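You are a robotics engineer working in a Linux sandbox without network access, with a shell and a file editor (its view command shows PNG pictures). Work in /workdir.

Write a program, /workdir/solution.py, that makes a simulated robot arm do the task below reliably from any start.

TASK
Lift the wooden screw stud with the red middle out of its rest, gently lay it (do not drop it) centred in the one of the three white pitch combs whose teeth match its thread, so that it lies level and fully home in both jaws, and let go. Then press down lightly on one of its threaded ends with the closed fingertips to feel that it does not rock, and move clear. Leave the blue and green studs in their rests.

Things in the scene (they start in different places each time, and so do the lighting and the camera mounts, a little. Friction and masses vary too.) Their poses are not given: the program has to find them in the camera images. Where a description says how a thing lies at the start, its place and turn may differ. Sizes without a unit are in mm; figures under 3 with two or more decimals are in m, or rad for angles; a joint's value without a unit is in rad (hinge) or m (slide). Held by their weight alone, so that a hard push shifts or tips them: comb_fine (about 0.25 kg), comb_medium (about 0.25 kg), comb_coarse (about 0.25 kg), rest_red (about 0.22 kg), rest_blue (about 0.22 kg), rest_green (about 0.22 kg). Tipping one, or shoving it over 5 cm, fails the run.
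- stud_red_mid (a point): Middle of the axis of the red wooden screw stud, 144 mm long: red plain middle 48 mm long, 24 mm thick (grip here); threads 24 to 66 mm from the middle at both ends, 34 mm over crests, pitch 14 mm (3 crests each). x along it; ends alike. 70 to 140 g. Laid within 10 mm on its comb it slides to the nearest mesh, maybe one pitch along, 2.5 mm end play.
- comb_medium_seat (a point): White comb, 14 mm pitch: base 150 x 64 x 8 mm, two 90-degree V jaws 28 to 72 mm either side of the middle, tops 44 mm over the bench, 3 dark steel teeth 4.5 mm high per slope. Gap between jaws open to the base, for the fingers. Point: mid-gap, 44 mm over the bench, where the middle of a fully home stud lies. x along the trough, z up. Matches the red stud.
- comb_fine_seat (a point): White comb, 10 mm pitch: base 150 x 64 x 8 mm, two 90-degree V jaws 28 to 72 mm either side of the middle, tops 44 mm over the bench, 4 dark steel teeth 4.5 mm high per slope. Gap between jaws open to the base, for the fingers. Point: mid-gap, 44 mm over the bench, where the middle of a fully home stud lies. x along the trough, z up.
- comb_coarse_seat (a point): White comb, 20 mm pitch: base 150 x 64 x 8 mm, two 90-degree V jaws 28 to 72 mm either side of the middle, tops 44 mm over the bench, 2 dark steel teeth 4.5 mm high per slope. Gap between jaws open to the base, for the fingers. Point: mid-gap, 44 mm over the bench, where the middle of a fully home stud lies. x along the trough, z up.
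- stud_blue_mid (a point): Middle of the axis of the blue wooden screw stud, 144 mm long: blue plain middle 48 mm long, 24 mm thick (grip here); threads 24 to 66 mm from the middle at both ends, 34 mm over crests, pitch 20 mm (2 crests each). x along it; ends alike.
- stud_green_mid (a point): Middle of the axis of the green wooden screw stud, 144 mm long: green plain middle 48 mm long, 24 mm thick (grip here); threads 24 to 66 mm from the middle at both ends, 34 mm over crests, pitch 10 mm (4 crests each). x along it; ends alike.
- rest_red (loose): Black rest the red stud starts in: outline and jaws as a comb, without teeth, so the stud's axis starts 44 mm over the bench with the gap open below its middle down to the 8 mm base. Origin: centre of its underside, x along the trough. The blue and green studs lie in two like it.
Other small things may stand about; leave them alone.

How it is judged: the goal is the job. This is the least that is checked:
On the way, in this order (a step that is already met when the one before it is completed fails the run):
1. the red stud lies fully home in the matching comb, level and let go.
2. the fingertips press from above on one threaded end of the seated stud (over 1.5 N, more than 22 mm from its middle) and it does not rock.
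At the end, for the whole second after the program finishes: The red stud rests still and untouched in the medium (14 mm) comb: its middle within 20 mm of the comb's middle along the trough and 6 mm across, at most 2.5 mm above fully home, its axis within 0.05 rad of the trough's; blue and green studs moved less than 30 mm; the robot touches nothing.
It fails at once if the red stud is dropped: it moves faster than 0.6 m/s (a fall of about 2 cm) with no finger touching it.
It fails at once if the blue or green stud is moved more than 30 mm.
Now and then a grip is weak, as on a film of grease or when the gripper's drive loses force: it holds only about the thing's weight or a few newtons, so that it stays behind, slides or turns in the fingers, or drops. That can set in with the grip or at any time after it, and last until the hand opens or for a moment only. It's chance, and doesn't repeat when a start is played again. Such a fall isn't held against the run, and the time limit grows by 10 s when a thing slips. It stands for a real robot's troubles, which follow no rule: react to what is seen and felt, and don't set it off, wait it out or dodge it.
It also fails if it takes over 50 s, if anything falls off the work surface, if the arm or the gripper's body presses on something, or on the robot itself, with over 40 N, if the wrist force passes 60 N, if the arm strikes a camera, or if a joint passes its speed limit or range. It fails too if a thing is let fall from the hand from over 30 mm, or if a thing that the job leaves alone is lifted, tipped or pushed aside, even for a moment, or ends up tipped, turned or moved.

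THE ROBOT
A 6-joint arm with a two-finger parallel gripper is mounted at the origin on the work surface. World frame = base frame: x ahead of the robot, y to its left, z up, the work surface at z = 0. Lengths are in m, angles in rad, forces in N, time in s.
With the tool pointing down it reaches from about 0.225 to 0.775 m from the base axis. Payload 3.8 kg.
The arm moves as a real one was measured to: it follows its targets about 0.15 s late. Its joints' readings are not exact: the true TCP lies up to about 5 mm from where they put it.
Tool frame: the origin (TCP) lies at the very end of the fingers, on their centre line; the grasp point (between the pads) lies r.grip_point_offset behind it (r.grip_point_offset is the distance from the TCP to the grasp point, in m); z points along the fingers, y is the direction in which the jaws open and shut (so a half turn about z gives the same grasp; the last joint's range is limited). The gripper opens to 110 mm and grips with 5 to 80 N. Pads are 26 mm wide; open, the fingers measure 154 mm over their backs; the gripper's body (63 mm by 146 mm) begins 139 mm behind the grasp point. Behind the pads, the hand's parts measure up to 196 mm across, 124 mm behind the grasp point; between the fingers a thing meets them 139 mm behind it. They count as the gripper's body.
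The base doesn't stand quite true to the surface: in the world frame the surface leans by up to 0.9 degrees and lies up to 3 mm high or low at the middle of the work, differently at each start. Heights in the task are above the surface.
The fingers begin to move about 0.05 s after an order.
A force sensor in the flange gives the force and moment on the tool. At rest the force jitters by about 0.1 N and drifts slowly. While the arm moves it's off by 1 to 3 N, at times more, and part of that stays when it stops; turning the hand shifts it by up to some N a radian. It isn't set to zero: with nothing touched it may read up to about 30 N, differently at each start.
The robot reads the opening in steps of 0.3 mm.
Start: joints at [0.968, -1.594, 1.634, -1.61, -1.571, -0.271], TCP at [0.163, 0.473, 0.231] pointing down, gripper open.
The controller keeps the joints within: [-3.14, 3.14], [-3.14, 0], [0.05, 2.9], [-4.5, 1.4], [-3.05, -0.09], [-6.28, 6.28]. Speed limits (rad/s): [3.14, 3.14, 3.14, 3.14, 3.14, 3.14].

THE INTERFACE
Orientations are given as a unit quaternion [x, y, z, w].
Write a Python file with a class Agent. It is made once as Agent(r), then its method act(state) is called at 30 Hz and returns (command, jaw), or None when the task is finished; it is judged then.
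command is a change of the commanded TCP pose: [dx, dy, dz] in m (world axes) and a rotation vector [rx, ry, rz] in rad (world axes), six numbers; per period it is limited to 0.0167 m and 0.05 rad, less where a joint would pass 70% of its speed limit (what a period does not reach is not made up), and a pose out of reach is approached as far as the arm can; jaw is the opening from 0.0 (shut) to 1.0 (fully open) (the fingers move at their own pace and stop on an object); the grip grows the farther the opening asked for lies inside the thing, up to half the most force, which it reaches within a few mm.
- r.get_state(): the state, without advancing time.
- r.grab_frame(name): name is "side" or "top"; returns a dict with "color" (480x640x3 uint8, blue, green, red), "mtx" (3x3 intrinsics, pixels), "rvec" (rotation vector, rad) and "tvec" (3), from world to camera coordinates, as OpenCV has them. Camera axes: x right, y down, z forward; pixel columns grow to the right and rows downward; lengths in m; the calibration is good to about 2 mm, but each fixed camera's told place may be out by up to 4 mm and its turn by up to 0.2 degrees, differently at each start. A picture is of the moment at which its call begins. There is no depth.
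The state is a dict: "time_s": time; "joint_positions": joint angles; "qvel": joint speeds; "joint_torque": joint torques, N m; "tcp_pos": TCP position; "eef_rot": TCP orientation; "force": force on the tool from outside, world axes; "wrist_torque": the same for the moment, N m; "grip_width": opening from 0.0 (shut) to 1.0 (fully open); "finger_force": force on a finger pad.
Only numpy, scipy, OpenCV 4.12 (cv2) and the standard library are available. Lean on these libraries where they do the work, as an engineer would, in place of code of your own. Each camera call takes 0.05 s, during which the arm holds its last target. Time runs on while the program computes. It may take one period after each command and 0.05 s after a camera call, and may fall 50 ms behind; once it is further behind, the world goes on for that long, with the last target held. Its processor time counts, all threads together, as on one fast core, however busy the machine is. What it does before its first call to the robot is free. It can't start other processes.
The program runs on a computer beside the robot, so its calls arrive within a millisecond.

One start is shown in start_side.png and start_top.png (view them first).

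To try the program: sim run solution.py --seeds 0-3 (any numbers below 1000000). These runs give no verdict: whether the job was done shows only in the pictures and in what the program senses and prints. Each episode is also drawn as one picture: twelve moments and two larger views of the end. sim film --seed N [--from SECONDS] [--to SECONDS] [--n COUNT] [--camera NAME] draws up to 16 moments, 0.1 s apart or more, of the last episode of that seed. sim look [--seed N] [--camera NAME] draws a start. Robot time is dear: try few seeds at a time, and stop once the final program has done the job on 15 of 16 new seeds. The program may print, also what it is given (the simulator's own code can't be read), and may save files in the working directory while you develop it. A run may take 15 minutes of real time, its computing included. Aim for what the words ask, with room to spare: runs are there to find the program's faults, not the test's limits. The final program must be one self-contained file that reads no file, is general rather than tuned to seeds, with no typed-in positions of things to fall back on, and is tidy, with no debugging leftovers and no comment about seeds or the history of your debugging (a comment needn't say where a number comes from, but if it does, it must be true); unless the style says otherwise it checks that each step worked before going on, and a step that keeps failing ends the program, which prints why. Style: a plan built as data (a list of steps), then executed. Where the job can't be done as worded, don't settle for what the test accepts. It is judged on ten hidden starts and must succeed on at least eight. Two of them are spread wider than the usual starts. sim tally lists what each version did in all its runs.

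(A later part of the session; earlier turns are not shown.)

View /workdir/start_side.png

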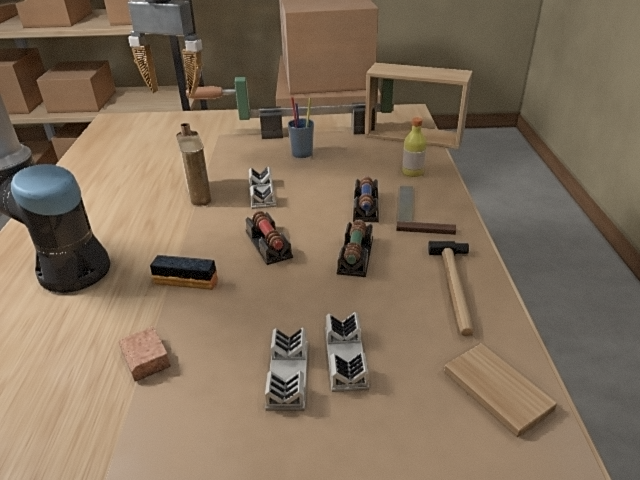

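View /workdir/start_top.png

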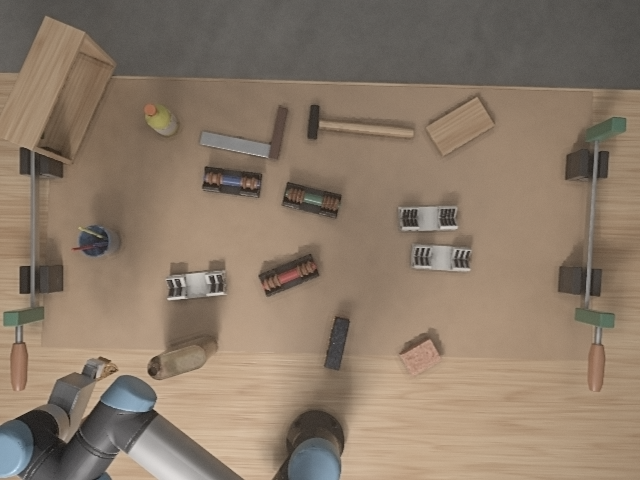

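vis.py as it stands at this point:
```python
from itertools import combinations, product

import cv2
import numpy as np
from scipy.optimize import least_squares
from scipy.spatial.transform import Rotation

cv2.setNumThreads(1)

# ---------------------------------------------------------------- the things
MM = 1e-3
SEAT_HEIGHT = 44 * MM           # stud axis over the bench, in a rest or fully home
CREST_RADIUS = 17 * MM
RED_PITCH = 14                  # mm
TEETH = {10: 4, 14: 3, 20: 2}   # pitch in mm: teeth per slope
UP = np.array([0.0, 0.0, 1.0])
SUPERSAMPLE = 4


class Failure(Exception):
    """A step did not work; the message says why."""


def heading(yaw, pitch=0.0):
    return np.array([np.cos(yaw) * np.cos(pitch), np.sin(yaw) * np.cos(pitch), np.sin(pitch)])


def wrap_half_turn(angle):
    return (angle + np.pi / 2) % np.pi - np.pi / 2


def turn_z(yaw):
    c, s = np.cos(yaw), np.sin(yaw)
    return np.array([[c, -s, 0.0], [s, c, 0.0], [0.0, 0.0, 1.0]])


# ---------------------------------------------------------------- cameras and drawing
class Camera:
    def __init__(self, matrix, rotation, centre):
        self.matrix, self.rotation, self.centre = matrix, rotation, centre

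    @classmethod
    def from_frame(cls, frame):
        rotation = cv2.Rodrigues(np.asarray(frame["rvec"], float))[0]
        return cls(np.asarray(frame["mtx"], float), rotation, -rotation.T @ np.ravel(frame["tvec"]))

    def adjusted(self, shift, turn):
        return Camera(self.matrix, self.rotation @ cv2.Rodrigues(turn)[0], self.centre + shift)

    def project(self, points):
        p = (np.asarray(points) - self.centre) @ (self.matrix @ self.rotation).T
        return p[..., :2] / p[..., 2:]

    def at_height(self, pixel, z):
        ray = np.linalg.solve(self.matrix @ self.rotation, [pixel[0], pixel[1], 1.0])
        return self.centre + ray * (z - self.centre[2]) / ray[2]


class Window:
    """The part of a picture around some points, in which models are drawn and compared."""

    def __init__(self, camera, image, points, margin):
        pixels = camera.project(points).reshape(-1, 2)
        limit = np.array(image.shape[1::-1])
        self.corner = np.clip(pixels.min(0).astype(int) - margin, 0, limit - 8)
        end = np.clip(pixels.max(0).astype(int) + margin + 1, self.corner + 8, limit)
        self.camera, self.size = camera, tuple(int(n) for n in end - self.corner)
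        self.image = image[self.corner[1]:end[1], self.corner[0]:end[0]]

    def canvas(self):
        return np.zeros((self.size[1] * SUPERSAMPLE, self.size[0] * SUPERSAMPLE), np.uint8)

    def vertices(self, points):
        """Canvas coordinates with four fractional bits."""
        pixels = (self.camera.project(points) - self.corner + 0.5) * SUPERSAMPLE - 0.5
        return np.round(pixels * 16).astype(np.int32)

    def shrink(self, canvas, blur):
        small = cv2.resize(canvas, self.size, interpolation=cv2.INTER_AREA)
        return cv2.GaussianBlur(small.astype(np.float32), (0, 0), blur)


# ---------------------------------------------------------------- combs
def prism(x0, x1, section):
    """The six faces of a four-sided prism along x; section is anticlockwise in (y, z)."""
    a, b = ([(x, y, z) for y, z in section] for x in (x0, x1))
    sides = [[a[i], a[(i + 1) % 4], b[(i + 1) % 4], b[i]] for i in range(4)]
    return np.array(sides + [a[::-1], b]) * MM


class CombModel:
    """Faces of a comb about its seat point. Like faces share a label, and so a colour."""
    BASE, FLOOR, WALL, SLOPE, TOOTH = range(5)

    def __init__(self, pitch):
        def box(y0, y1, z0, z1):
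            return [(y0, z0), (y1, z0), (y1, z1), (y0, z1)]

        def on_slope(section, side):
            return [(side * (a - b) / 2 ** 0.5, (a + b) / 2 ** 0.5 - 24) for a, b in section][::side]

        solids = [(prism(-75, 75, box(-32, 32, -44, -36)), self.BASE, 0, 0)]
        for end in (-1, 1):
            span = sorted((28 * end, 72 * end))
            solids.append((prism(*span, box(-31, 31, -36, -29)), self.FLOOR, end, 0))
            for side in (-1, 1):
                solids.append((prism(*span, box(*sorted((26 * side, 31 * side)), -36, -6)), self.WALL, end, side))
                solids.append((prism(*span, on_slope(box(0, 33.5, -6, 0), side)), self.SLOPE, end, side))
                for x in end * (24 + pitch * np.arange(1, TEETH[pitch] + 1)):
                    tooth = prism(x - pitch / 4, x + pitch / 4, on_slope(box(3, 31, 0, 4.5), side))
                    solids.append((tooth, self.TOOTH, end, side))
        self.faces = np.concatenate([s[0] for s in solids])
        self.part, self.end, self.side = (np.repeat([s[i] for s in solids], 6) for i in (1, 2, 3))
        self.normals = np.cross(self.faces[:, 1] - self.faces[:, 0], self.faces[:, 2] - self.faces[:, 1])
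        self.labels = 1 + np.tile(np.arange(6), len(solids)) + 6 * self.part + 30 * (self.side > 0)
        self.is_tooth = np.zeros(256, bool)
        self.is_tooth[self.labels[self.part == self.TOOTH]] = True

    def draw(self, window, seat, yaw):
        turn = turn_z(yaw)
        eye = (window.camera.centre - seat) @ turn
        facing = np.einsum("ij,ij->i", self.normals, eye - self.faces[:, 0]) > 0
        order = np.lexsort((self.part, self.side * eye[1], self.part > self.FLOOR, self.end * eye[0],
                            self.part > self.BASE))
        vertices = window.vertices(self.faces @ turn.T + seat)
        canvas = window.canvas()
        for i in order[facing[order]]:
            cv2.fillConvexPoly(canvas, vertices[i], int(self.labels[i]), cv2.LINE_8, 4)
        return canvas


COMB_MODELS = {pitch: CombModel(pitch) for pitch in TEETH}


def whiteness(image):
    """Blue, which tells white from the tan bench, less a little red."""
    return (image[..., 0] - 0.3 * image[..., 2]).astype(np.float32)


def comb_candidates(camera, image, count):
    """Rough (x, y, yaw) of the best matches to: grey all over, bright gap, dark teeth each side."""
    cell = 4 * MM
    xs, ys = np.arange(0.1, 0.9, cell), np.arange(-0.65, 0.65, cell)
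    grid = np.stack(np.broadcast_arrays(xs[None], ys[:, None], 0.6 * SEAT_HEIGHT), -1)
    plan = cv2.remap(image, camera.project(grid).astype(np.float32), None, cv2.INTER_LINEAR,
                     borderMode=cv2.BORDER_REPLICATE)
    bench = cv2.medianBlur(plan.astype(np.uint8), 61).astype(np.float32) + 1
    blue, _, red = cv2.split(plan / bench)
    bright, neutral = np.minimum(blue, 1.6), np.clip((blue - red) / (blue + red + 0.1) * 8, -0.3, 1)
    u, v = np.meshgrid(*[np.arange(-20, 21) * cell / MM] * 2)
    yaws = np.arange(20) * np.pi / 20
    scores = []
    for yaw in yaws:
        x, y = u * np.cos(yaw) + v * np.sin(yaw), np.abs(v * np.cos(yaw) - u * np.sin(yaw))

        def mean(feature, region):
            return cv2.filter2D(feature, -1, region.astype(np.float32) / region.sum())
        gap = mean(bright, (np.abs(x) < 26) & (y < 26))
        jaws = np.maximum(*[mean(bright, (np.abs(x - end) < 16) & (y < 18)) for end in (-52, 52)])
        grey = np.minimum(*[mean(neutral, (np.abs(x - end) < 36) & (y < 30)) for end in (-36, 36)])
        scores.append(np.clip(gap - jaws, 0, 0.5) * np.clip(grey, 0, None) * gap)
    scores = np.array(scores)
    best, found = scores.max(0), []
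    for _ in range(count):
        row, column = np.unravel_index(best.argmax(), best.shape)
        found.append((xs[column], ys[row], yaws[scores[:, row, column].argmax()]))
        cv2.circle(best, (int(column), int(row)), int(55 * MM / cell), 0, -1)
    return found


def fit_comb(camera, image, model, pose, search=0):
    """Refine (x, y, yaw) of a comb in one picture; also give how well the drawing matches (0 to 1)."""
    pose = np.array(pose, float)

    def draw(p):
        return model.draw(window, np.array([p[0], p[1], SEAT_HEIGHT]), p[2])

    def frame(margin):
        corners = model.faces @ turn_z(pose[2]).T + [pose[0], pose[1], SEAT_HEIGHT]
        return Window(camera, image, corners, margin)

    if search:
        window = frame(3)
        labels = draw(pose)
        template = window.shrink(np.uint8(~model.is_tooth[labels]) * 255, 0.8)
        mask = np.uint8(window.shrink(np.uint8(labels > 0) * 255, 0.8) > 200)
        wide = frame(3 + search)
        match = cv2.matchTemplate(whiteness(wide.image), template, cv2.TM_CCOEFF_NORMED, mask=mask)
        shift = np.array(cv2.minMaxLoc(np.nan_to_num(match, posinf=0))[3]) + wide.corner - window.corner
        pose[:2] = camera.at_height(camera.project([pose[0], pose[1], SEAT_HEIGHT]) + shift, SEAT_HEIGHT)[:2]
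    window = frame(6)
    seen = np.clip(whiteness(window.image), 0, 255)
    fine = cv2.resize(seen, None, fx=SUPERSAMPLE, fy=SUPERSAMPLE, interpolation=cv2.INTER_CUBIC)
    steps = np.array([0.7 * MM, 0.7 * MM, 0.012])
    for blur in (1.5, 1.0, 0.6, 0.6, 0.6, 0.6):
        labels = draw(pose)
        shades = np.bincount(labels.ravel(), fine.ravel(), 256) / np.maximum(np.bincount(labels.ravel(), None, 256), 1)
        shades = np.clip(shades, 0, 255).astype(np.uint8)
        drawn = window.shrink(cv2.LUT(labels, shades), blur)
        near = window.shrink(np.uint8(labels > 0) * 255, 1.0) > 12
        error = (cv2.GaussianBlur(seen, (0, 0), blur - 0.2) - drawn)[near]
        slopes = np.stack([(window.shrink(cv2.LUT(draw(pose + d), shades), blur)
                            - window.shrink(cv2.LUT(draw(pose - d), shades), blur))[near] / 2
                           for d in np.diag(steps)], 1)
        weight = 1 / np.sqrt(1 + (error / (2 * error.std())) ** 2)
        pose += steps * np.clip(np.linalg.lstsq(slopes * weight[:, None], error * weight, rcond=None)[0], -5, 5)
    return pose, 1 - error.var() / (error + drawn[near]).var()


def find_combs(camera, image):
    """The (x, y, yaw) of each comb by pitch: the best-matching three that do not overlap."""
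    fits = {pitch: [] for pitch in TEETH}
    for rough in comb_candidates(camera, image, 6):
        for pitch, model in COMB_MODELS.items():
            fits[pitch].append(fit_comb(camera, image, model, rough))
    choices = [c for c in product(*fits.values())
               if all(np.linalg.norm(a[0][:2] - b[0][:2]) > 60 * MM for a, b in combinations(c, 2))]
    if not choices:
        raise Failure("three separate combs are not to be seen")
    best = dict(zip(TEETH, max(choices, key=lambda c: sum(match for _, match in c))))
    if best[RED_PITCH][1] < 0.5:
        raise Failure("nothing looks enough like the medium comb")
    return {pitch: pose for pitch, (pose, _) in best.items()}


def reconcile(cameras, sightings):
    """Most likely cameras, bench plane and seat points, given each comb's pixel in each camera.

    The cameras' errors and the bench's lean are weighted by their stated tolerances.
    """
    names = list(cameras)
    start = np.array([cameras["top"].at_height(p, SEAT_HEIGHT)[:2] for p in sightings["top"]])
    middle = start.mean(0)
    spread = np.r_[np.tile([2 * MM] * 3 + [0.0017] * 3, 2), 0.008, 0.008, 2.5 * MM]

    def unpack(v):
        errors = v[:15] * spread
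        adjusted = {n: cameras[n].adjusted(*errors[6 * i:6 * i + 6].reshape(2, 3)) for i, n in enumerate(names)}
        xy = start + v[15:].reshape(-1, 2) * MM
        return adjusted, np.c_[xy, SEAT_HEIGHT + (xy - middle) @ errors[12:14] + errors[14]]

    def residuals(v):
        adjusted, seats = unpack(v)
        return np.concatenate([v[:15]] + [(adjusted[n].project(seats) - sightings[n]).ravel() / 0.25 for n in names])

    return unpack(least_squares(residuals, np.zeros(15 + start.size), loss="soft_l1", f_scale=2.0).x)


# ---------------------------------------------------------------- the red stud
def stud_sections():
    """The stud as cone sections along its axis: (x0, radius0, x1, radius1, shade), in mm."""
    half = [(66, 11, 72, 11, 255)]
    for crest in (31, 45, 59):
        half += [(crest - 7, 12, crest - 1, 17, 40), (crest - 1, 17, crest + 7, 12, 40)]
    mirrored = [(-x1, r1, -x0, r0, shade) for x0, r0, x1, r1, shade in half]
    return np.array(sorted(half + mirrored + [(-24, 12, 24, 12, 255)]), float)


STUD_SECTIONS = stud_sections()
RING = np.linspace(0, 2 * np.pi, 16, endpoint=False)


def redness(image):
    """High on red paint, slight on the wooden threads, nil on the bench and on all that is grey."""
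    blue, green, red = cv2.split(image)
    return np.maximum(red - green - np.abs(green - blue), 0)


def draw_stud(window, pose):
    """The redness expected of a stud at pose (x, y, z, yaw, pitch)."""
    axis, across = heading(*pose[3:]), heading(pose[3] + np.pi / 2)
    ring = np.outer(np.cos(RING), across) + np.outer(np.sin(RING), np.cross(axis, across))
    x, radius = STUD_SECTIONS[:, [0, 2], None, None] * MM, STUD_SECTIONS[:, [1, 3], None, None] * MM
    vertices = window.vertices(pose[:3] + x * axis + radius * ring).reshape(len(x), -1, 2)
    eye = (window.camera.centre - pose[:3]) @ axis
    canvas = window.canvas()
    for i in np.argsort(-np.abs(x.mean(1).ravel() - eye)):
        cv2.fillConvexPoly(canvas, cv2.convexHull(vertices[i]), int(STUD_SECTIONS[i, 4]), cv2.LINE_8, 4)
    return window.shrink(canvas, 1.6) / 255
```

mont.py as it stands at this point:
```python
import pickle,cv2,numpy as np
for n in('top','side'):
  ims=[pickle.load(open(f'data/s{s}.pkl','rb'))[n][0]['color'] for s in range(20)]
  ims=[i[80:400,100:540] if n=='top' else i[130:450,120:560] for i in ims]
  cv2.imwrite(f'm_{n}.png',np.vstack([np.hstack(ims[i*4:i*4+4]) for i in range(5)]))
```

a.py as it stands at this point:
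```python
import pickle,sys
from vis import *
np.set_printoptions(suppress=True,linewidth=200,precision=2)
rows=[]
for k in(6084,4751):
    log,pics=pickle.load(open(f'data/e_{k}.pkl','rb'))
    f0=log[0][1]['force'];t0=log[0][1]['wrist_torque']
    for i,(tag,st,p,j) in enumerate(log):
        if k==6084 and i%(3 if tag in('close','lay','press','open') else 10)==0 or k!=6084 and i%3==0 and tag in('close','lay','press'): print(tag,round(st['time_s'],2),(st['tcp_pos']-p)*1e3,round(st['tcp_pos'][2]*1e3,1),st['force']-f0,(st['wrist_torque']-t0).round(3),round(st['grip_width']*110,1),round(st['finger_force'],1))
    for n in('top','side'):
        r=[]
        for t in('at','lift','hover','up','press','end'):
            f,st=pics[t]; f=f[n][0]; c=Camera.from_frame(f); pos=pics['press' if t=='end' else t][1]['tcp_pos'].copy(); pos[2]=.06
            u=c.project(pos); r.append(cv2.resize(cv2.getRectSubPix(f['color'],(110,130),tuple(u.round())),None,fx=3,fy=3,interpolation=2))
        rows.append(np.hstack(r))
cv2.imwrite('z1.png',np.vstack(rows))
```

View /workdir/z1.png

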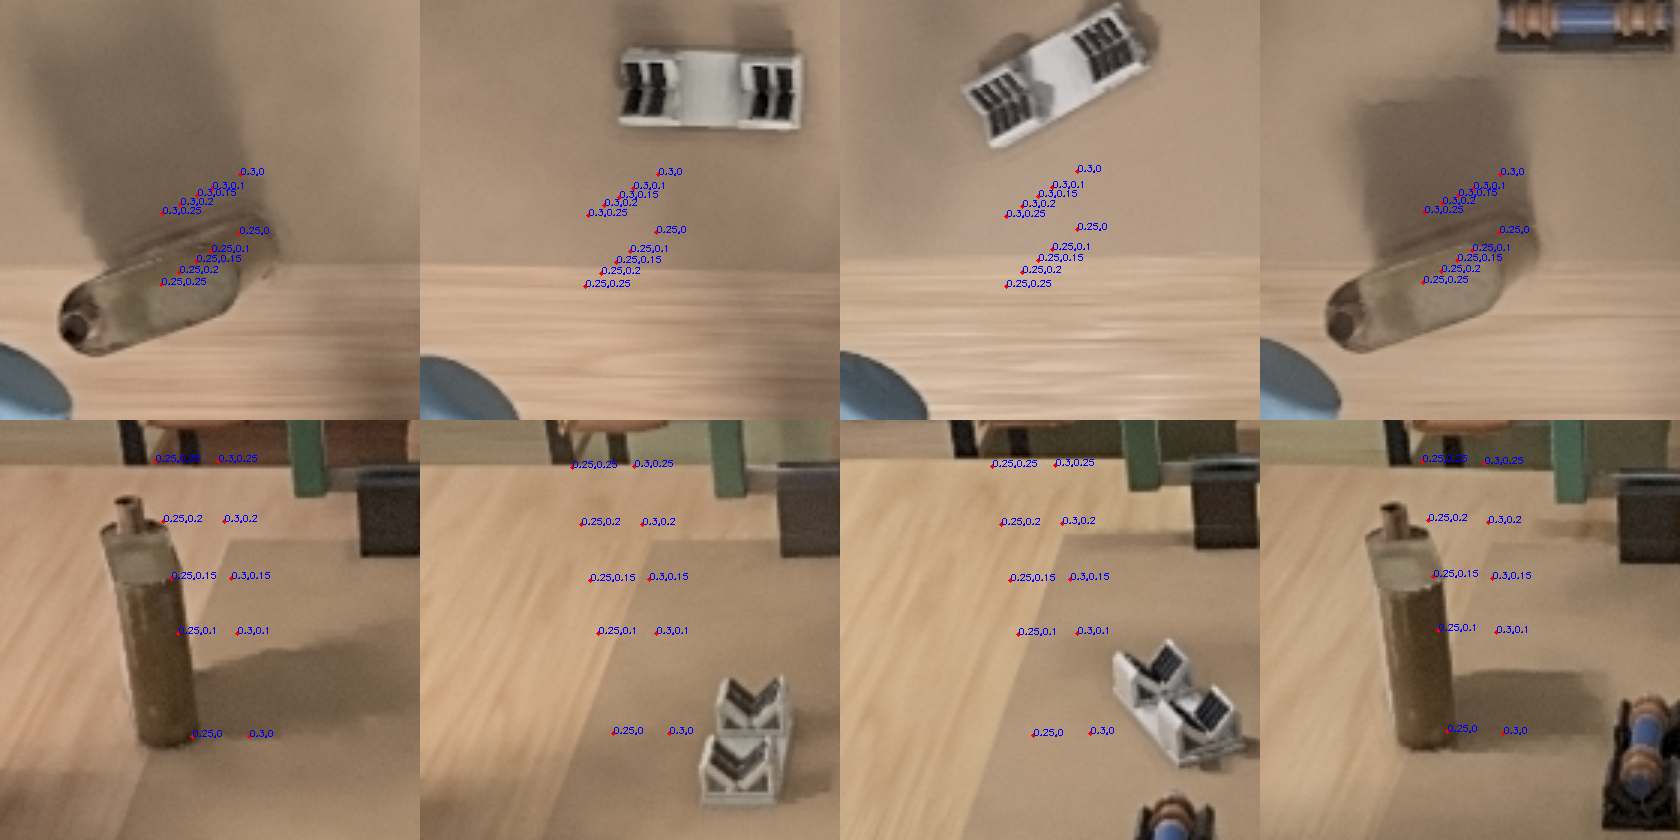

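```bash
cd /workdir; python3 - <<'E'
s=open('vis.py').read()
s=s[:s.index("def draw_stud")]
s=s.replace("(66, 11, 72, 11, 255)","(66, 11, 72, 11, PAINT)").replace("17, 40), (crest - 1, 17, crest + 7, 12, 40)","17, WOOD), (crest - 1, 17, crest + 7, 12, WOOD)").replace("(-24, 12, 24, 12, 255)","(-24, 12, 24, 12, PAINT)").replace("radius1, shade)","radius1, label)").replace("r0, shade) for x0, r0, x1, r1, shade in","r0, label) for x0, r0, x1, r1, label in")
s=s.replace("SUPERSAMPLE = 4\n","SUPERSAMPLE = 4\nPAINT, WOOD = 255, 254          # labels of the stud's surfaces in a drawing\n")
s=s.replace('''def fit_comb(camera, image, model, pose, search=0):
    """Refine (x, y, yaw) of a comb in one picture; also give how well the drawing matches (0 to 1)."""
    pose = np.array(pose, float)

    def draw(p):
        return model.draw(window, np.array([p[0], p[1], SEAT_HEIGHT]), p[2])
''','''def fit_comb(camera, image, model, pose, search=0, height=SEAT_HEIGHT, stud=None):
    """Refine (x, y, yaw) of a comb in one picture; also give how well the drawing matches (0 to 1).

    search is how many pixels off the given pose may be; stud is the pose of a stud that may lie on it.
    """
    pose = np.array(pose, float)

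    def draw(p):
        canvas = model.draw(window, np.array([p[0], p[1], height]), p[2])
        return canvas if stud is None else draw_stud(window, stud, canvas)
''')
s=s.replace("+ [pose[0], pose[1], SEAT_HEIGHT]","+ [pose[0], pose[1], height]").replace("pose[1], SEAT_HEIGHT]) + shift, SEAT_HEIGHT)","pose[1], height]) + shift, height)")
s=s.replace("        return adjusted, np.c_[xy, SEAT_HEIGHT + (xy - middle) @ errors[12:14] + errors[14]]\n","""
        def bench(at):
            return (at - middle) @ errors[12:14] + errors[14]
        return adjusted, bench, np.c_[xy, bench(xy) + SEAT_HEIGHT]
""").replace("        adjusted, seats = unpack(v)\n        return np.concatenate([v[:15]] + [(adjusted[n].project(seats) - sightings[n]).ravel() / 0.25 for n in names])",
"        adjusted, _, seats = unpack(v)\n        misses = [(adjusted[n].project(seats) - sightings[n]).ravel() / 0.25 for n in names]\n        return np.nan_to_num(np.concatenate([v[:15]] + misses))")
s=s.replace("    The cameras' errors and the bench's lean are weighted by their stated tolerances.\n","    A pixel is NaN where the comb was not made out. Camera errors and the bench's lean are kept small.\n")
s=s.replace("from itertools import combinations, product\n",'''"""Lay the red screw stud in the comb that matches its thread, then press on it to feel that it is home.

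Things are found by drawing models of them into the camera pictures and adjusting the models until
they match. The job is the list of steps PLAN, near the end of the file, which Agent.execute runs.
A pose is (x, y, z, yaw, pitch): a point and the direction of a stud's axis through it.
"""
from collections import Counter, deque, namedtuple
from itertools import combinations, product
''')
s=s.replace('''class Failure(Exception):
    """A step did not work; the message says why."""
''','''class Failure(Exception):
    """A step did not work; the message says why."""


class StudLost(Failure):
    """The stud has left the fingers."""
''')
s=s.replace('''def turn_z(yaw):''','''def turned_like(pose, yaw):
    """The same pose of a thing whose ends are alike, described with the yaw nearest to the given one."""
    nearest = yaw + wrap_half_turn(pose[3] - yaw)
    return np.r_[pose[:3], nearest, pose[4] * np.sign(np.cos(nearest - pose[3]))]


def turn_z(yaw):''')
s+='''def draw_stud(window, pose, canvas):
    axis, across = heading(*pose[3:]), heading(pose[3] + np.pi / 2)
    ring = np.outer(np.cos(RING), across) + np.outer(np.sin(RING), np.cross(axis, across))
    x, radius = STUD_SECTIONS[:, [0, 2], None, None] * MM, STUD_SECTIONS[:, [1, 3], None, None] * MM
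    vertices = window.vertices(pose[:3] + x * axis + radius * ring).reshape(len(x), -1, 2)
    eye = (window.camera.centre - pose[:3]) @ axis
    for i in np.argsort(-np.abs(x.mean(1).ravel() - eye)):
        cv2.fillConvexPoly(canvas, cv2.convexHull(vertices[i]), int(STUD_SECTIONS[i, 4]), cv2.LINE_8, 4)
    return canvas


def expected_redness(window, pose, cover=None):
    """How red a stud at pose makes the window, behind the convex body with the corners cover."""
    canvas = draw_stud(window, pose, window.canvas())
    if cover is not None:
        cv2.fillConvexPoly(canvas, cv2.convexHull(window.vertices(cover)), 0, cv2.LINE_8, 4)
    return window.shrink(cv2.LUT(canvas, REDNESS_OF_LABEL), 1.6) / 255


def stud_window(camera, red, centre):
    return Window(camera, red, centre + 70 * MM * np.vstack([np.eye(3), -np.eye(3)]), 16)


def explained(window, drawn):
    """The redness that a drawing accounts for, as a sum of squares."""
    return (drawn * window.image).sum() ** 2 / max((drawn ** 2).sum(), 1e-6)


def likeness(window, drawn):
    """The share of the redness in and around a drawing that it accounts for."""
    around = cv2.dilate(drawn, np.ones((7, 7), np.uint8)) > 0.05
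    return explained(window, drawn) / ((window.image[around] ** 2).sum() + 20.0 * around.sum() + 1e-6)


def fit_redness(windows, draw, starts, steps):
    """Gauss-Newton from the best of starts, until draw(window, parameters) matches in all windows."""
    best = np.array(max(starts, key=lambda p: sum(explained(w, draw(w, p)) for w in windows)), float)
    for _ in range(8):
        errors, slopes = [], []
        for w in windows:
            drawn = draw(w, best)
            gain = (drawn * w.image).sum() / max((drawn ** 2).sum(), 1e-6)
            errors.append((w.image - gain * drawn).ravel())
            slopes.append(np.stack([gain / 2 * (draw(w, best + d) - draw(w, best - d)).ravel() for d in steps], 1))
        best += np.clip(np.linalg.lstsq(np.vstack(slopes), np.concatenate(errors), rcond=1e-3)[0], -4, 4) @ steps
    return best, [likeness(w, draw(w, best)) for w in windows]


def find_stud(cameras, images, bench):
    """The pose of the red stud, wherever it lies."""
    red = {name: redness(image) for name, image in images.items()}
    strength = cv2.blur(red["top"], (7, 7)) / (cv2.blur(images["top"].sum(2), (7, 7)) + 30)
    steps = np.diag([MM, MM, MM, 0.02, 0.02])
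    found = []
    for _ in range(4):
        _, peak, _, pixel = cv2.minMaxLoc(strength)
        cv2.circle(strength, pixel, 20, 0, -1)
        centre = cameras["top"].at_height(pixel, SEAT_HEIGHT)
        if peak < 0.07:
            break
        top = stud_window(cameras["top"], red["top"], centre)
        starts = [np.r_[centre, yaw, 0] for yaw in np.arange(16) * np.pi / 16]
        pose, (match,) = fit_redness([top], expected_redness, starts, steps[[0, 1, 3]])
        if match > 0.7:
            found.append((match * min(peak, 0.15), pose, top))
    if not found:
        raise Failure("the red stud is not to be seen")
    _, pose, top = max(found, key=lambda f: f[0])
    side = stud_window(cameras["side"], red["side"], pose[:3])
    pixel, lowest = top.camera.project(pose[:3]), bench(pose[:2]) + CREST_RADIUS
    starts = [np.r_[top.camera.at_height(pixel, lowest + rise), pose[3], pitch]
              for rise in np.arange(0, 64, 9) * MM for pitch in (0, -0.2, 0.2, -0.4, 0.4)]
    pose, matches = fit_redness([top, side], expected_redness, starts, steps)
    if min(matches) < 0.55:     # hidden from the side, so it lies low behind something
        return starts[0]
    return pose


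def find_held_stud(camera, image, hand):
    """The stud's pose in a hand whose grasp point is expected at the pose hand, from one picture.

    One picture gives no depth: the stud is moved only across the line of sight, up or down, and in pitch.
    """
    sight = camera.centre - hand[:3]
    sideways = np.cross(UP, sight) / np.linalg.norm(sight[:2])
    axes = hand_axes(hand)
    finger = (FINGER * [1, np.sign(sight @ axes[:, 1]), 1]) @ axes.T + hand[:3]

    def pose(p):
        return hand + np.r_[p[0] * sideways + p[1] * UP, 0, p[2]]

    def draw(window, p):
        return expected_redness(window, pose(p), finger + p[0] * sideways)

    starts = list(product(np.array([-4, 0, 4]) * MM, np.array([-18, -12, -6, 0, 6]) * MM, np.arange(-4, 5) * 0.15))
    window = stud_window(camera, redness(image), hand[:3])
    best, (match,) = fit_redness([window], draw, starts, np.diag([MM, MM, 0.02]))
    return pose(best), match
'''
s=s.replace("RING = np.linspace(0, 2 * np.pi, 16, endpoint=False)\n",'''RING = np.linspace(0, 2 * np.pi, 16, endpoint=False)
REDNESS_OF_LABEL = np.zeros(256, np.uint8)
REDNESS_OF_LABEL[[PAINT, WOOD]] = 255, 40
# Corners of one finger shut on the stud, in the tool's axes about the grasp point.
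FINGER = np.array([(x, y, z) for x in (-13, 13) for y, z in ((11, 19), (14, 19), (45, -60), (11, -60))]) * MM
''')
s=s.replace('''def turn_z(yaw):''','''def hand_axes(pose):
    """The tool's axes, as columns, when it holds a stud of this pose from above."""
    x, y = heading(*pose[3:]), heading(pose[3] - np.pi / 2)
    return np.c_[x, y, np.cross(x, y)]


def turn_z(yaw):''')
open('vis.py','w').write(s)
E
cat > ctl.py <<'E'


# ---------------------------------------------------------------- the arm
RATE = 30
FULL_OPENING = 110 * MM
STUD_WIDTH = 23 * MM            # the opening at which the pads first touch the stud's middle
APPROACH_OPENING = 48 * MM
GRIP_OPENING = 16 * MM
FIRM_GRIP = 30.0                # N on a pad; a sound grip gives 40
SENSOR_LEVER = 0.3              # from the force sensor to the pads
TRAVEL_HEIGHT = 0.27            # of the grasp point: the fingers pass over the tall things on the bench
CARRY_HEIGHT = 0.115            # of the stud's axis over the bench: it passes over the other studs


def ease(share):
    return (1 - np.cos(np.pi * np.clip(share, 0, 1))) / 2


def ceiling(xy):
    """The travel height, lowered towards the edge of the arm's reach."""
    return np.interp(np.hypot(*xy), (0.62, 0.78), (TRAVEL_HEIGHT, 0.14))


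class Arm:
    """Motions of the grasp point. Each is a generator that yields one (command, jaw) per period."""

    def __init__(self, tip_offset, state):
        self.tip_offset = tip_offset
        self.wrenches = deque(maxlen=6)
        self.sense(state)
        x = Rotation.from_quat(state["eef_rot"]).as_matrix()[:, 0]
        self.target = np.r_[self.position, np.arctan2(x[1], x[0]), np.arcsin(x[2])]
        self.opening = self.width
        self.carrying = False

    def sense(self, state):
        self.time = state["time_s"]
        fingers = Rotation.from_quat(state["eef_rot"]).as_matrix()[:, 2]
        self.position = state["tcp_pos"] - self.tip_offset * fingers
        self.width = state["grip_width"] * FULL_OPENING
        self.pad_force = state["finger_force"]
        self.still = np.abs(state["qvel"]).max() < 0.015
        self.wrenches.append(np.r_[state["force"], state["wrist_torque"]])

    def wrench(self, samples=6):
        return np.mean(list(self.wrenches)[-samples:], 0)

    def has_stud(self):
        return self.width > GRIP_OPENING + 1.5 * MM

    def command(self, target):
        """Go on to target for one period."""
        old, new = hand_axes(self.target), hand_axes(target)
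        shift = target[:3] - self.target[:3] + self.tip_offset * (new[:, 2] - old[:, 2])
        self.target = np.array(target, float)
        yield np.r_[shift, Rotation.from_matrix(new @ old.T).as_rotvec()], self.opening / FULL_OPENING
        if self.carrying and not self.has_stud():
            self.carrying = False
            raise StudLost("the stud slipped out of the fingers")

    def hold(self, seconds):
        for _ in range(round(seconds * RATE)):
            yield from self.command(self.target)

    def set_opening(self, opening, speed):
        while abs(opening - self.opening) > 1e-6:
            self.opening += np.clip(opening - self.opening, -speed / RATE, speed / RATE)
            yield from self.command(self.target)

    def move(self, goal, speed, via_height=None):
        """Go to goal in a straight line, or up, across at via_height and down with the corners rounded."""
        start, goal = self.target, turned_like(goal, self.target[3])
        corners = [start, goal]
        if via_height is not None:
            corners[1:1] = [np.r_[p[:2], max(min(via_height, ceiling(p[:2])), p[2]), p[3:]] for p in (start, goal)]
        legs = np.diff(corners, axis=0)
        lengths = np.maximum(np.linalg.norm(legs[:, :3], axis=1), np.abs(legs[:, 3:]).max(1) * speed / 1.2)
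        durations = np.maximum(np.pi / 2 * lengths / speed, np.sqrt(3.5 * lengths) + 0.05)
        overlaps = np.minimum(0.3, 0.4 * np.minimum(durations[:-1], durations[1:]))
        begins = np.r_[0, np.cumsum(durations[:-1] - overlaps)]
        free = self.wrench()[:3]
        for period in range(1, int((begins[-1] + durations[-1]) * RATE) + 2):
            yield from self.command(start + ease((period / RATE - begins) / durations) @ legs)
            if np.linalg.norm(self.wrench(2)[:3] - free) > 15:
                yield from self.stop()
                raise Failure("the hand ran into something")

    def stop(self):
        """Take the target back to where the hand is, so that it does not run on by its lag."""
        while np.linalg.norm(back := self.position - self.target[:3]) > 12 * MM:
            yield from self.command(self.target + np.r_[back * 12 * MM / np.linalg.norm(back), 0, 0])
        yield from self.command(np.r_[self.position, self.target[3:]])

    def settle(self):
        """Wait for the arm to come to rest on its target."""
        yield from self.hold(0.25)
        for _ in range(RATE // 2):
            if self.still:
                break
            yield from self.command(self.target)
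        if np.linalg.norm(self.position - self.target[:3]) > 2 * MM:
            self.target = np.r_[self.position, self.target[3:]]     # the controller cut the commands short
            raise Failure("the hand did not get to where it was sent")

    def feel_down(self, lowest, speed, force, zero):
        """Go down until the upward force exceeds zero by force, or to lowest. Returns whether it touched."""
        while self.position[2] > lowest + 0.5 * MM:
            if self.wrench(2)[2] - zero[2] > force:
                yield from self.stop()
                return True
            if self.target[2] <= lowest and self.still:
                break
            yield from self.command(np.r_[self.target[:2], max(self.target[2] - speed / RATE, lowest), self.target[3:]])
        return False


def raised(pose, height):
    return pose + np.r_[0, 0, height, 0, 0]


# ---------------------------------------------------------------- the steps
TIME_LIMIT = 50.0
RELAY_TIME = 24.0               # s to lay the stud anew, press on it and move clear
PRESS_OFFSET = 45 * MM          # from the stud's middle to the middle crest of a thread
PRESS_FORCE = 4.0


class Job:
    """What is known of the scene, and the steps. A step raises Failure unless it finds that it worked.

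    Poses of things are as the cameras have them; bias is what to add to bring the hand there.
    """

    def __init__(self, robot, arm):
        self.robot, self.arm = robot, arm
        self.cameras = self.bench = self.seat = self.stud = None
        self.bias = np.zeros(5)
        self.in_hand = np.zeros(5)      # the held stud's pose less the grasp point's
        self.home = None                # where the hand holds the stud fully home in the comb

    def picture(self, name):
        return self.robot.grab_frame(name)["color"].astype(np.float32)

    def survey(self):
        frames = {name: self.robot.grab_frame(name) for name in ("top", "side")}
        told = {name: Camera.from_frame(frame) for name, frame in frames.items()}
        images = {name: frame["color"].astype(np.float32) for name, frame in frames.items()}
        combs = find_combs(told["top"], images["top"])
        sightings = {"top": [], "side": []}
        for pitch, pose in combs.items():
            from_side, match = fit_comb(told["side"], images["side"], COMB_MODELS[pitch], pose, search=10)
            sightings["top"].append(told["top"].project(np.r_[pose[:2], SEAT_HEIGHT]))
            sightings["side"].append(told["side"].project(np.r_[from_side[:2], SEAT_HEIGHT]) if match > 0.5
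                                     else np.full(2, np.nan))
        self.cameras, self.bench, seats = reconcile(told, sightings)
        self.seat = np.r_[seats[list(combs).index(RED_PITCH)], combs[RED_PITCH][2], 0]
        self.stud = find_stud(self.cameras, images, self.bench)
        yield from self.arm.hold(0.1)

    def reach(self):
        """Bring the open fingers down on both sides of the stud's middle."""
        arm, stud = self.arm, self.stud.copy()
        stud[4] = np.clip(stud[4], -0.5, 0.5) if abs(stud[4]) > 0.08 else 0.0
        bench = self.bench(stud[:2])
        grasp = np.r_[stud[:2], max(stud[2], bench + arm.tip_offset + 4 * MM), stud[3:]] + self.bias
        above = np.r_[grasp[:2], max(stud[2], bench + SEAT_HEIGHT) + arm.tip_offset + 28 * MM, grasp[3:]]
        arm.opening = APPROACH_OPENING if stud[2] - bench > 35 * MM else APPROACH_OPENING - 8 * MM
        far = np.linalg.norm(above[:2] - arm.target[:2]) > 30 * MM
        yield from arm.move(above, 0.45, TRAVEL_HEIGHT if far else above[2])
        yield from arm.settle()
        if (yield from arm.feel_down(grasp[2], 0.035, 4.0, arm.wrench(3))):
            yield from arm.move(raised(arm.target, 1.5 * MM), 0.05)
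            if arm.target[2] - arm.tip_offset > stud[2] - 4 * MM:
                raise Failure("the fingers met something before they were around the stud")
        self.in_hand = np.r_[0, 0, stud[2] - arm.target[2], 0, 0]
        yield from arm.hold(0.15)

    def grip(self):
        """Close until one pad touches, centre the hand on the stud, and grip."""
        arm = self.arm
        zero, (along, across, _) = arm.wrench(3), hand_axes(arm.target).T
        yield from arm.set_opening(min(arm.opening, 40 * MM), 0.1)
        while arm.opening > STUD_WIDTH + 1 * MM:
            yield from arm.set_opening(arm.opening - 0.8 * MM, 0.05)
            push = -(arm.wrench(1) - zero)[3:] @ along / SENSOR_LEVER
            if abs(push) > 0.3:
                arm.opening = arm.width
                shift = np.r_[np.sign(push) * max(arm.width - STUD_WIDTH, 0) / 2 * across, 0, 0]
                yield from arm.move(arm.target + shift, 0.05)
                yield from arm.hold(0.1)
                self.bias = self.bias + shift if np.linalg.norm(self.bias + shift) < 8 * MM else self.bias
                break
        yield from arm.set_opening(GRIP_OPENING, 0.04)
        yield from arm.hold(0.3)
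        if not arm.has_stud():
            raise StudLost("the fingers closed on nothing")
        if arm.width > STUD_WIDTH + 4 * MM:
            raise StudLost("the fingers closed on something thicker than the stud's middle")
        if arm.pad_force < FIRM_GRIP:
            raise Failure(f"the grip is weak ({arm.pad_force:.0f} N)")
        arm.carrying = True

    def lift(self):
        arm = self.arm
        height = max(self.bench(arm.target[:2]) + CARRY_HEIGHT, arm.target[2] + 40 * MM)
        yield from arm.move(np.r_[arm.target[:2], height, arm.target[3:]], 0.15)
        if arm.pad_force < FIRM_GRIP:
            raise Failure(f"the grip has weakened ({arm.pad_force:.0f} N)")

    def carry(self):
        self.home = turned_like(self.seat, self.arm.target[3]) + self.bias - self.in_hand
        yield from self.arm.move(raised(self.home, CARRY_HEIGHT - SEAT_HEIGHT), 0.25)

    def align(self):
        """See how the stud sits in the hand, and set it level and straight over the seat."""
        arm = self.arm
        for _ in range(3):
            yield from arm.settle()
            expected = arm.target - self.bias + self.in_hand
            seen, match = find_held_stud(self.cameras["side"], self.picture("side"), expected)
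            if match < 0.4:
                return      # the fingers feel the stud, so it is laid by touch alone
            error = seen - expected
            self.bias[:2] -= error[:2]
            self.in_hand[2] += error[2]
            tilted = abs(seen[4]) > 0.07
            if tilted:
                self.in_hand[4] = np.clip(self.in_hand[4] + error[4], -0.6, 0.6)
            self.home = turned_like(self.seat, arm.target[3]) + self.bias - self.in_hand
            if not tilted:
                return
            yield from arm.move(raised(self.home, CARRY_HEIGHT - SEAT_HEIGHT), 0.1)

    def lay(self):
        """Lower the stud until the comb bears it."""
        arm = self.arm
        yield from arm.move(raised(self.home, 28 * MM), 0.15)
        yield from arm.settle()
        zero = arm.wrench(3)
        if (yield from arm.feel_down(self.home[2] + 10 * MM, 0.025, 3.0, zero)):
            raise Failure("the stud touched down well above its seat")
        touched = yield from arm.feel_down(self.home[2] - 9 * MM, 0.007, 3.5, zero)
        if not touched and arm.wrench()[2] - zero[2] < 0.5:
            raise Failure("the comb was not felt under the stud")

    def let_go(self):
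        """Open the fingers gently and draw them up from the stud."""
        arm = self.arm
        yield from self.loosen()
        height = max(self.bench(arm.target[:2]) + CARRY_HEIGHT - 20 * MM, arm.target[2] + 20 * MM)
        yield from arm.move(np.r_[arm.target[:2], height, arm.target[3:]], 0.2)

    def loosen(self):
        arm = self.arm
        arm.carrying = False
        yield from arm.set_opening(max(arm.width + 6 * MM, arm.opening), 0.03)
        yield from arm.set_opening(max(APPROACH_OPENING - 6 * MM, arm.opening), 0.08)
        yield from arm.hold(0.1)
        if arm.pad_force > 5:
            raise Failure("the fingers did not open")

    def put_down(self):
        """Lower a stud that cannot be carried on until something bears it."""
        arm = self.arm
        if arm.carrying:
            yield from arm.hold(0.3)
            zero, floor = arm.wrench(3), self.bench(arm.target[:2]) + arm.tip_offset + 3 * MM
            if np.linalg.norm(arm.target[:2] - self.stud[:2]) < 15 * MM:
                floor = self.stud[2] - self.in_hand[2] - 2 * MM
            elif np.linalg.norm(arm.target[:2] - self.seat[:2]) < 15 * MM:
                floor = self.seat[2] - self.in_hand[2] - 9 * MM
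            yield from arm.feel_down(floor, 0.035, 2.0, zero)

    def back_up(self):
        height = self.bench(self.arm.target[:2]) + CARRY_HEIGHT
        yield from self.arm.move(np.r_[self.arm.target[:2], max(height, self.arm.target[2]), self.arm.target[3:]], 0.15)

    def stand_back(self, wide=False):
        """Draw back towards the base until the wrist is out of the top camera's way."""
        eye = self.cameras["top"].centre
        at_wrist_height = eye + 0.55 * (self.seat[:3] - eye)
        x = 0.29 if wide else max(at_wrist_height[0] - 0.15, 0.29)
        yield from self.arm.move(np.r_[x, at_wrist_height[1], TRAVEL_HEIGHT, self.arm.target[3], 0], 0.45, TRAVEL_HEIGHT)
        yield from self.arm.hold(0.2)

    def stand_well_back(self):
        yield from self.stand_back(wide=True)

    def look(self):
        """Find the stud and the comb again; give how far the stud is from home: along, across, up, yaw, pitch."""
        images = {name: self.picture(name) for name in self.cameras}
        self.stud = turned_like(find_stud(self.cameras, images, self.bench), self.seat[3])
        comb, match = fit_comb(self.cameras["top"], images["top"], COMB_MODELS[RED_PITCH], self.seat[[0, 1, 3]],
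                               search=4, height=self.seat[2], stud=self.stud)
        if match > 0.5:
            self.seat[[0, 1, 3]] = comb
        miss = self.stud - self.seat
        return np.r_[miss[:3] @ turn_z(self.seat[3]), miss[3:]]

    def check_seating(self):
        miss = self.look()
        yield from self.arm.hold(0.05)
        if abs(abs(miss[0]) - RED_PITCH * MM) < 4 * MM and self.arm.time > TIME_LIMIT - RELAY_TIME:
            print("the stud lies one pitch off centre, and there is no time to lay it anew")
            miss[0] = 0
        if np.any(np.abs(miss) > [4.5 * MM, 4 * MM, 4 * MM, 0.05, 0.06]):
            raise Failure("the stud is not home: %.0f mm along, %.0f mm across, %.0f mm up, turned %.2f, tilted %.2f"
                          % (*miss[:3] / MM, *miss[3:]))

    def press(self):
        """Press on a threaded end with the closed fingertips and feel whether it gives."""
        arm = self.arm
        offset = PRESS_OFFSET * heading(self.seat[3])
        point = min(self.seat[:3] + offset, self.seat[:3] - offset, key=lambda p: np.linalg.norm(p[:2]))
        touch = np.r_[point + (CREST_RADIUS + arm.tip_offset) * UP, self.seat[3:]] + self.bias
        arm.opening = 0.0
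        yield from arm.move(raised(touch, 12 * MM), 0.35, TRAVEL_HEIGHT if arm.target[2] > 0.13 else arm.target[2])
        yield from arm.settle()
        yield from arm.hold(0.1)
        zero = arm.wrench(4)
        if not (yield from arm.feel_down(touch[2] - 9 * MM, 0.01, 1.2, zero)):
            raise Failure("the fingertips did not meet the stud")
        first_touch = arm.position[2]
        pressed = yield from arm.feel_down(first_touch - 3 * MM, 0.003, PRESS_FORCE, zero)
        arm_at_load = arm.position[2]
        yield from arm.hold(0.6)
        force = arm.wrench()[2] - zero[2]
        if not pressed or force < 2.5 or arm_at_load - arm.position[2] > 1 * MM:
            raise Failure(f"the stud gave way under the fingertips ({force:.1f} N)")
        yield from arm.move(raised(arm.target, 15 * MM), 0.1)


# action: the method of Job. If it fails, the methods in remedy are run and the plan resumes at the step
# named resume; a step that has failed tries times ends the program.
Step = namedtuple("Step", "name action remedy resume tries")
START_OVER = (Job.put_down, Job.let_go, Job.stand_well_back)

PLAN = [
    Step("survey", Job.survey, (), "survey", 3),
    Step("reach", Job.reach, (Job.back_up, Job.stand_well_back), "check seating", 3),
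    Step("grip", Job.grip, (Job.loosen,), "grip", 4),
    Step("lift", Job.lift, (Job.put_down, Job.loosen), "grip", 3),
    Step("carry", Job.carry, START_OVER, "check seating", 3),
    Step("align", Job.align, (), "align", 3),
    Step("lay", Job.lay, (Job.back_up,), "align", 3),
    Step("let go", Job.let_go, (), "let go", 2),
    Step("stand back", Job.stand_back, (), "stand back", 2),
    Step("check seating", Job.check_seating, (), "reach", 4),
    Step("press", Job.press, (Job.back_up, Job.stand_back), "check seating", 3),
    Step("move clear", Job.stand_back, (), "move clear", 2),
    Step("check again", Job.check_seating, (), "reach", 2),
]
# Whichever step loses the stud, the way on is to look where it lies.
WHEN_LOST = {"remedy": (Job.let_go, Job.stand_well_back), "resume": "check seating"}


class Agent:
    def __init__(self, r):
        self.robot = r
        self.arm = self.commands = None

    def act(self, state):
        if self.arm is None:
            self.arm = Arm(self.robot.grip_point_offset, state)
            self.commands = self.execute(PLAN, Job(self.robot, self.arm))
        else:
            self.arm.sense(state)
        return next(self.commands, None)

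    def execute(self, plan, job):
        names = [step.name for step in plan]
        failures, index, remedy = Counter(), 0, ()
        while index < len(plan):
            step = plan[index]
            try:
                for action in (*remedy, step.action):
                    yield from action(job)
                index, remedy = index + 1, ()
            except Failure as why:
                print(f"{self.arm.time:.1f} s, {step.name}: {why}")
                failures[step.name] += 1
                if failures[step.name] >= step.tries:
                    print(f"giving up: the step '{step.name}' keeps failing")
                    return
                if isinstance(why, StudLost):
                    step = step._replace(**WHEN_LOST)
                index, remedy = names.index(step.resume), step.remedy
        print(f"done at {self.arm.time:.1f} s: the red stud is home in the medium comb and does not rock")
E
cat > t4.py <<'E'
import pickle,time
exec(open('vis.py').read()+open('ctl.py').read())
np.set_printoptions(suppress=True,linewidth=200,precision=3)
class R:
    def grab_frame(s,n): return s.d[n][0]
class A:
    def hold(s,t): return []
def sv(d):
    r=R(); r.d=d; j=Job(r,A()); list(j.survey()); return j
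for s in range(20):
    t=time.process_time(); j=sv(pickle.load(open(f'data/s{s}.pkl','rb')))
    print(s,j.seat,j.stud,round((j.stud[2]-j.bench(j.stud[:2]))*1e3,1),round(time.process_time()-t,2))
for k in(6084,4751):
    log,pics=pickle.load(open(f'data/e_{k}.pkl','rb'))
    j=sv(pics['0'][0])
    for t in('lift','hover','laid'):
        a=Arm(.0189,pics[t][1]); t0=time.process_time()
        for dp in (0,.3):
          p,m=find_held_stud(j.cameras['side'],pics[t][0]['side'][0]['color'].astype('f4'),a.target+[0,0,0,0,dp])
          print(t,(p-a.target)*1e3,m,time.process_time()-t0)
    j.robot.d=pics['end'][0]; s0=j.seat.copy(); print(j.look()*1e3,(j.seat-s0)*1e3)
E
python3 t4.py
```

```text
0 [ 0.608 -0.032  0.044  1.681  0.   ] [ 0.429 -0.32   0.043  1.204  0.   ] 45.0 1.23
1 [ 0.419 -0.002  0.041  1.527  0.   ] [ 0.58  -0.177  0.042  1.373 -0.022] 43.1 1.22
2 [0.692 0.012 0.045 1.343 0.   ] [0.577 0.139 0.046 1.307 0.001] 43.9 0.91
3 [0.475 0.313 0.042 1.401 0.   ] [ 0.507 -0.079  0.041  1.409 -0.022] 41.7 0.9
4 [ 0.692 -0.036  0.043  1.397  0.   ] [0.646 0.178 0.045 1.709 0.009] 44.7 0.85
5 [ 0.552 -0.008  0.045  1.339  0.   ] [0.585 0.204 0.05  1.987 0.017] 45.1 0.94
6 [0.414 0.201 0.046 1.484 0.   ] [0.615 0.089 0.044 1.535 0.   ] 43.3 1.02
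7 [0.576 0.228 0.047 1.725 0.   ] [ 0.623 -0.311  0.043  1.715 -0.014] 45.5 0.84
8 [ 0.638 -0.033  0.043  1.507  0.   ] [ 0.519 -0.083  0.044  1.528 -0.012] 44.6 0.92
9 [0.648 0.252 0.044 1.779 0.   ] [0.587 0.09  0.044 1.87  0.004] 44.5 0.93
10 [ 0.477 -0.194  0.045  1.74   0.   ] [0.66  0.271 0.048 1.936 0.013] 45.3 0.91
11 [0.591 0.181 0.044 1.388 0.   ] [ 0.558 -0.132  0.045  1.872 -0.003] 45.9 0.78
12 [0.509 0.234 0.044 1.378 0.   ] [ 0.482 -0.122  0.044  1.871 -0.022] 43.2 0.83
13 [ 0.56  -0.018  0.043  1.321  0.   ] [0.652 0.229 0.044 1.878 0.022] 42.2 0.97
14 [ 0.462 -0.101  0.043  1.682  0.   ] [0.543 0.16  0.042 1.775 0.006] 43.8 0.86
15 [ 0.537 -0.209  0.041  1.492  0.   ] [ 0.5   -0.015  0.043  1.978  0.008] 44.4 0.8
16 [ 0.453 -0.083  0.045  1.747  0.   ] [ 0.575 -0.2    0.046  1.8   -0.028] 44.3 0.84
17 [0.616 0.182 0.045 1.626 0.   ] [ 0.558 -0.31   0.038  0.807  0.011] 43.4 1.08
18 [0.628 0.286 0.047 1.602 0.   ] [ 0.616 -0.276  0.043  1.066 -0.011] 45.9 1.02
19 [ 0.669 -0.209  0.043  1.59   0.   ] [ 0.651  0.02   0.044  1.369 -0.007] 43.7 1.04
lift [-2.527 -0.466 -1.282  0.    45.09 ] 0.881319093650101 0.1610454290000014
lift [-3.264 -0.602 -2.324  0.    59.377] 0.8646141891999636 0.3020139780000015
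hover [-1.64   0.112 -3.959  0.    32.556] 0.8948324864098152 0.1308083910000022
hover [-1.41   0.096 -4.278  0.    39.18 ] 0.8933508917804031 0.27775782300000174
laid [-1.289  0.089  0.281  0.    57.277] 0.8911567821592126 0.1483807490000011
laid [-1.069  0.074 -0.133  0.    63.532] 0.8864836519106946 0.2979864130000003
[ -2.495  -1.672   0.362 -37.155   4.09 ] [-3.418  0.81   0.    38.757  0.   ]
lift [-2.023 -0.015  1.077  0.     4.731] 0.8872053671297481 0.14393146500000142
lift [-2.311 -0.017  1.09   0.     5.161] 0.8842895584794603 0.2772651700000033
hover [-1.151 -0.036 -3.19   0.     8.767] 0.8672974400133564 0.1049450390000004
hover [-1.383 -0.043 -3.559  0.    14.577] 0.8667426052648759 0.22409887099999892
laid [-1.691 -0.052 -4.524  0.    41.067] 0.8656637036888071 0.11475301699999818
laid [-1.828 -0.056 -4.803  0.    44.762] 0.8632657369574429 0.23929459800000075
[-1.214  0.818 -0.693  9.66   4.161] [-0.419  0.025  0.    -8.767  0.   ]
```

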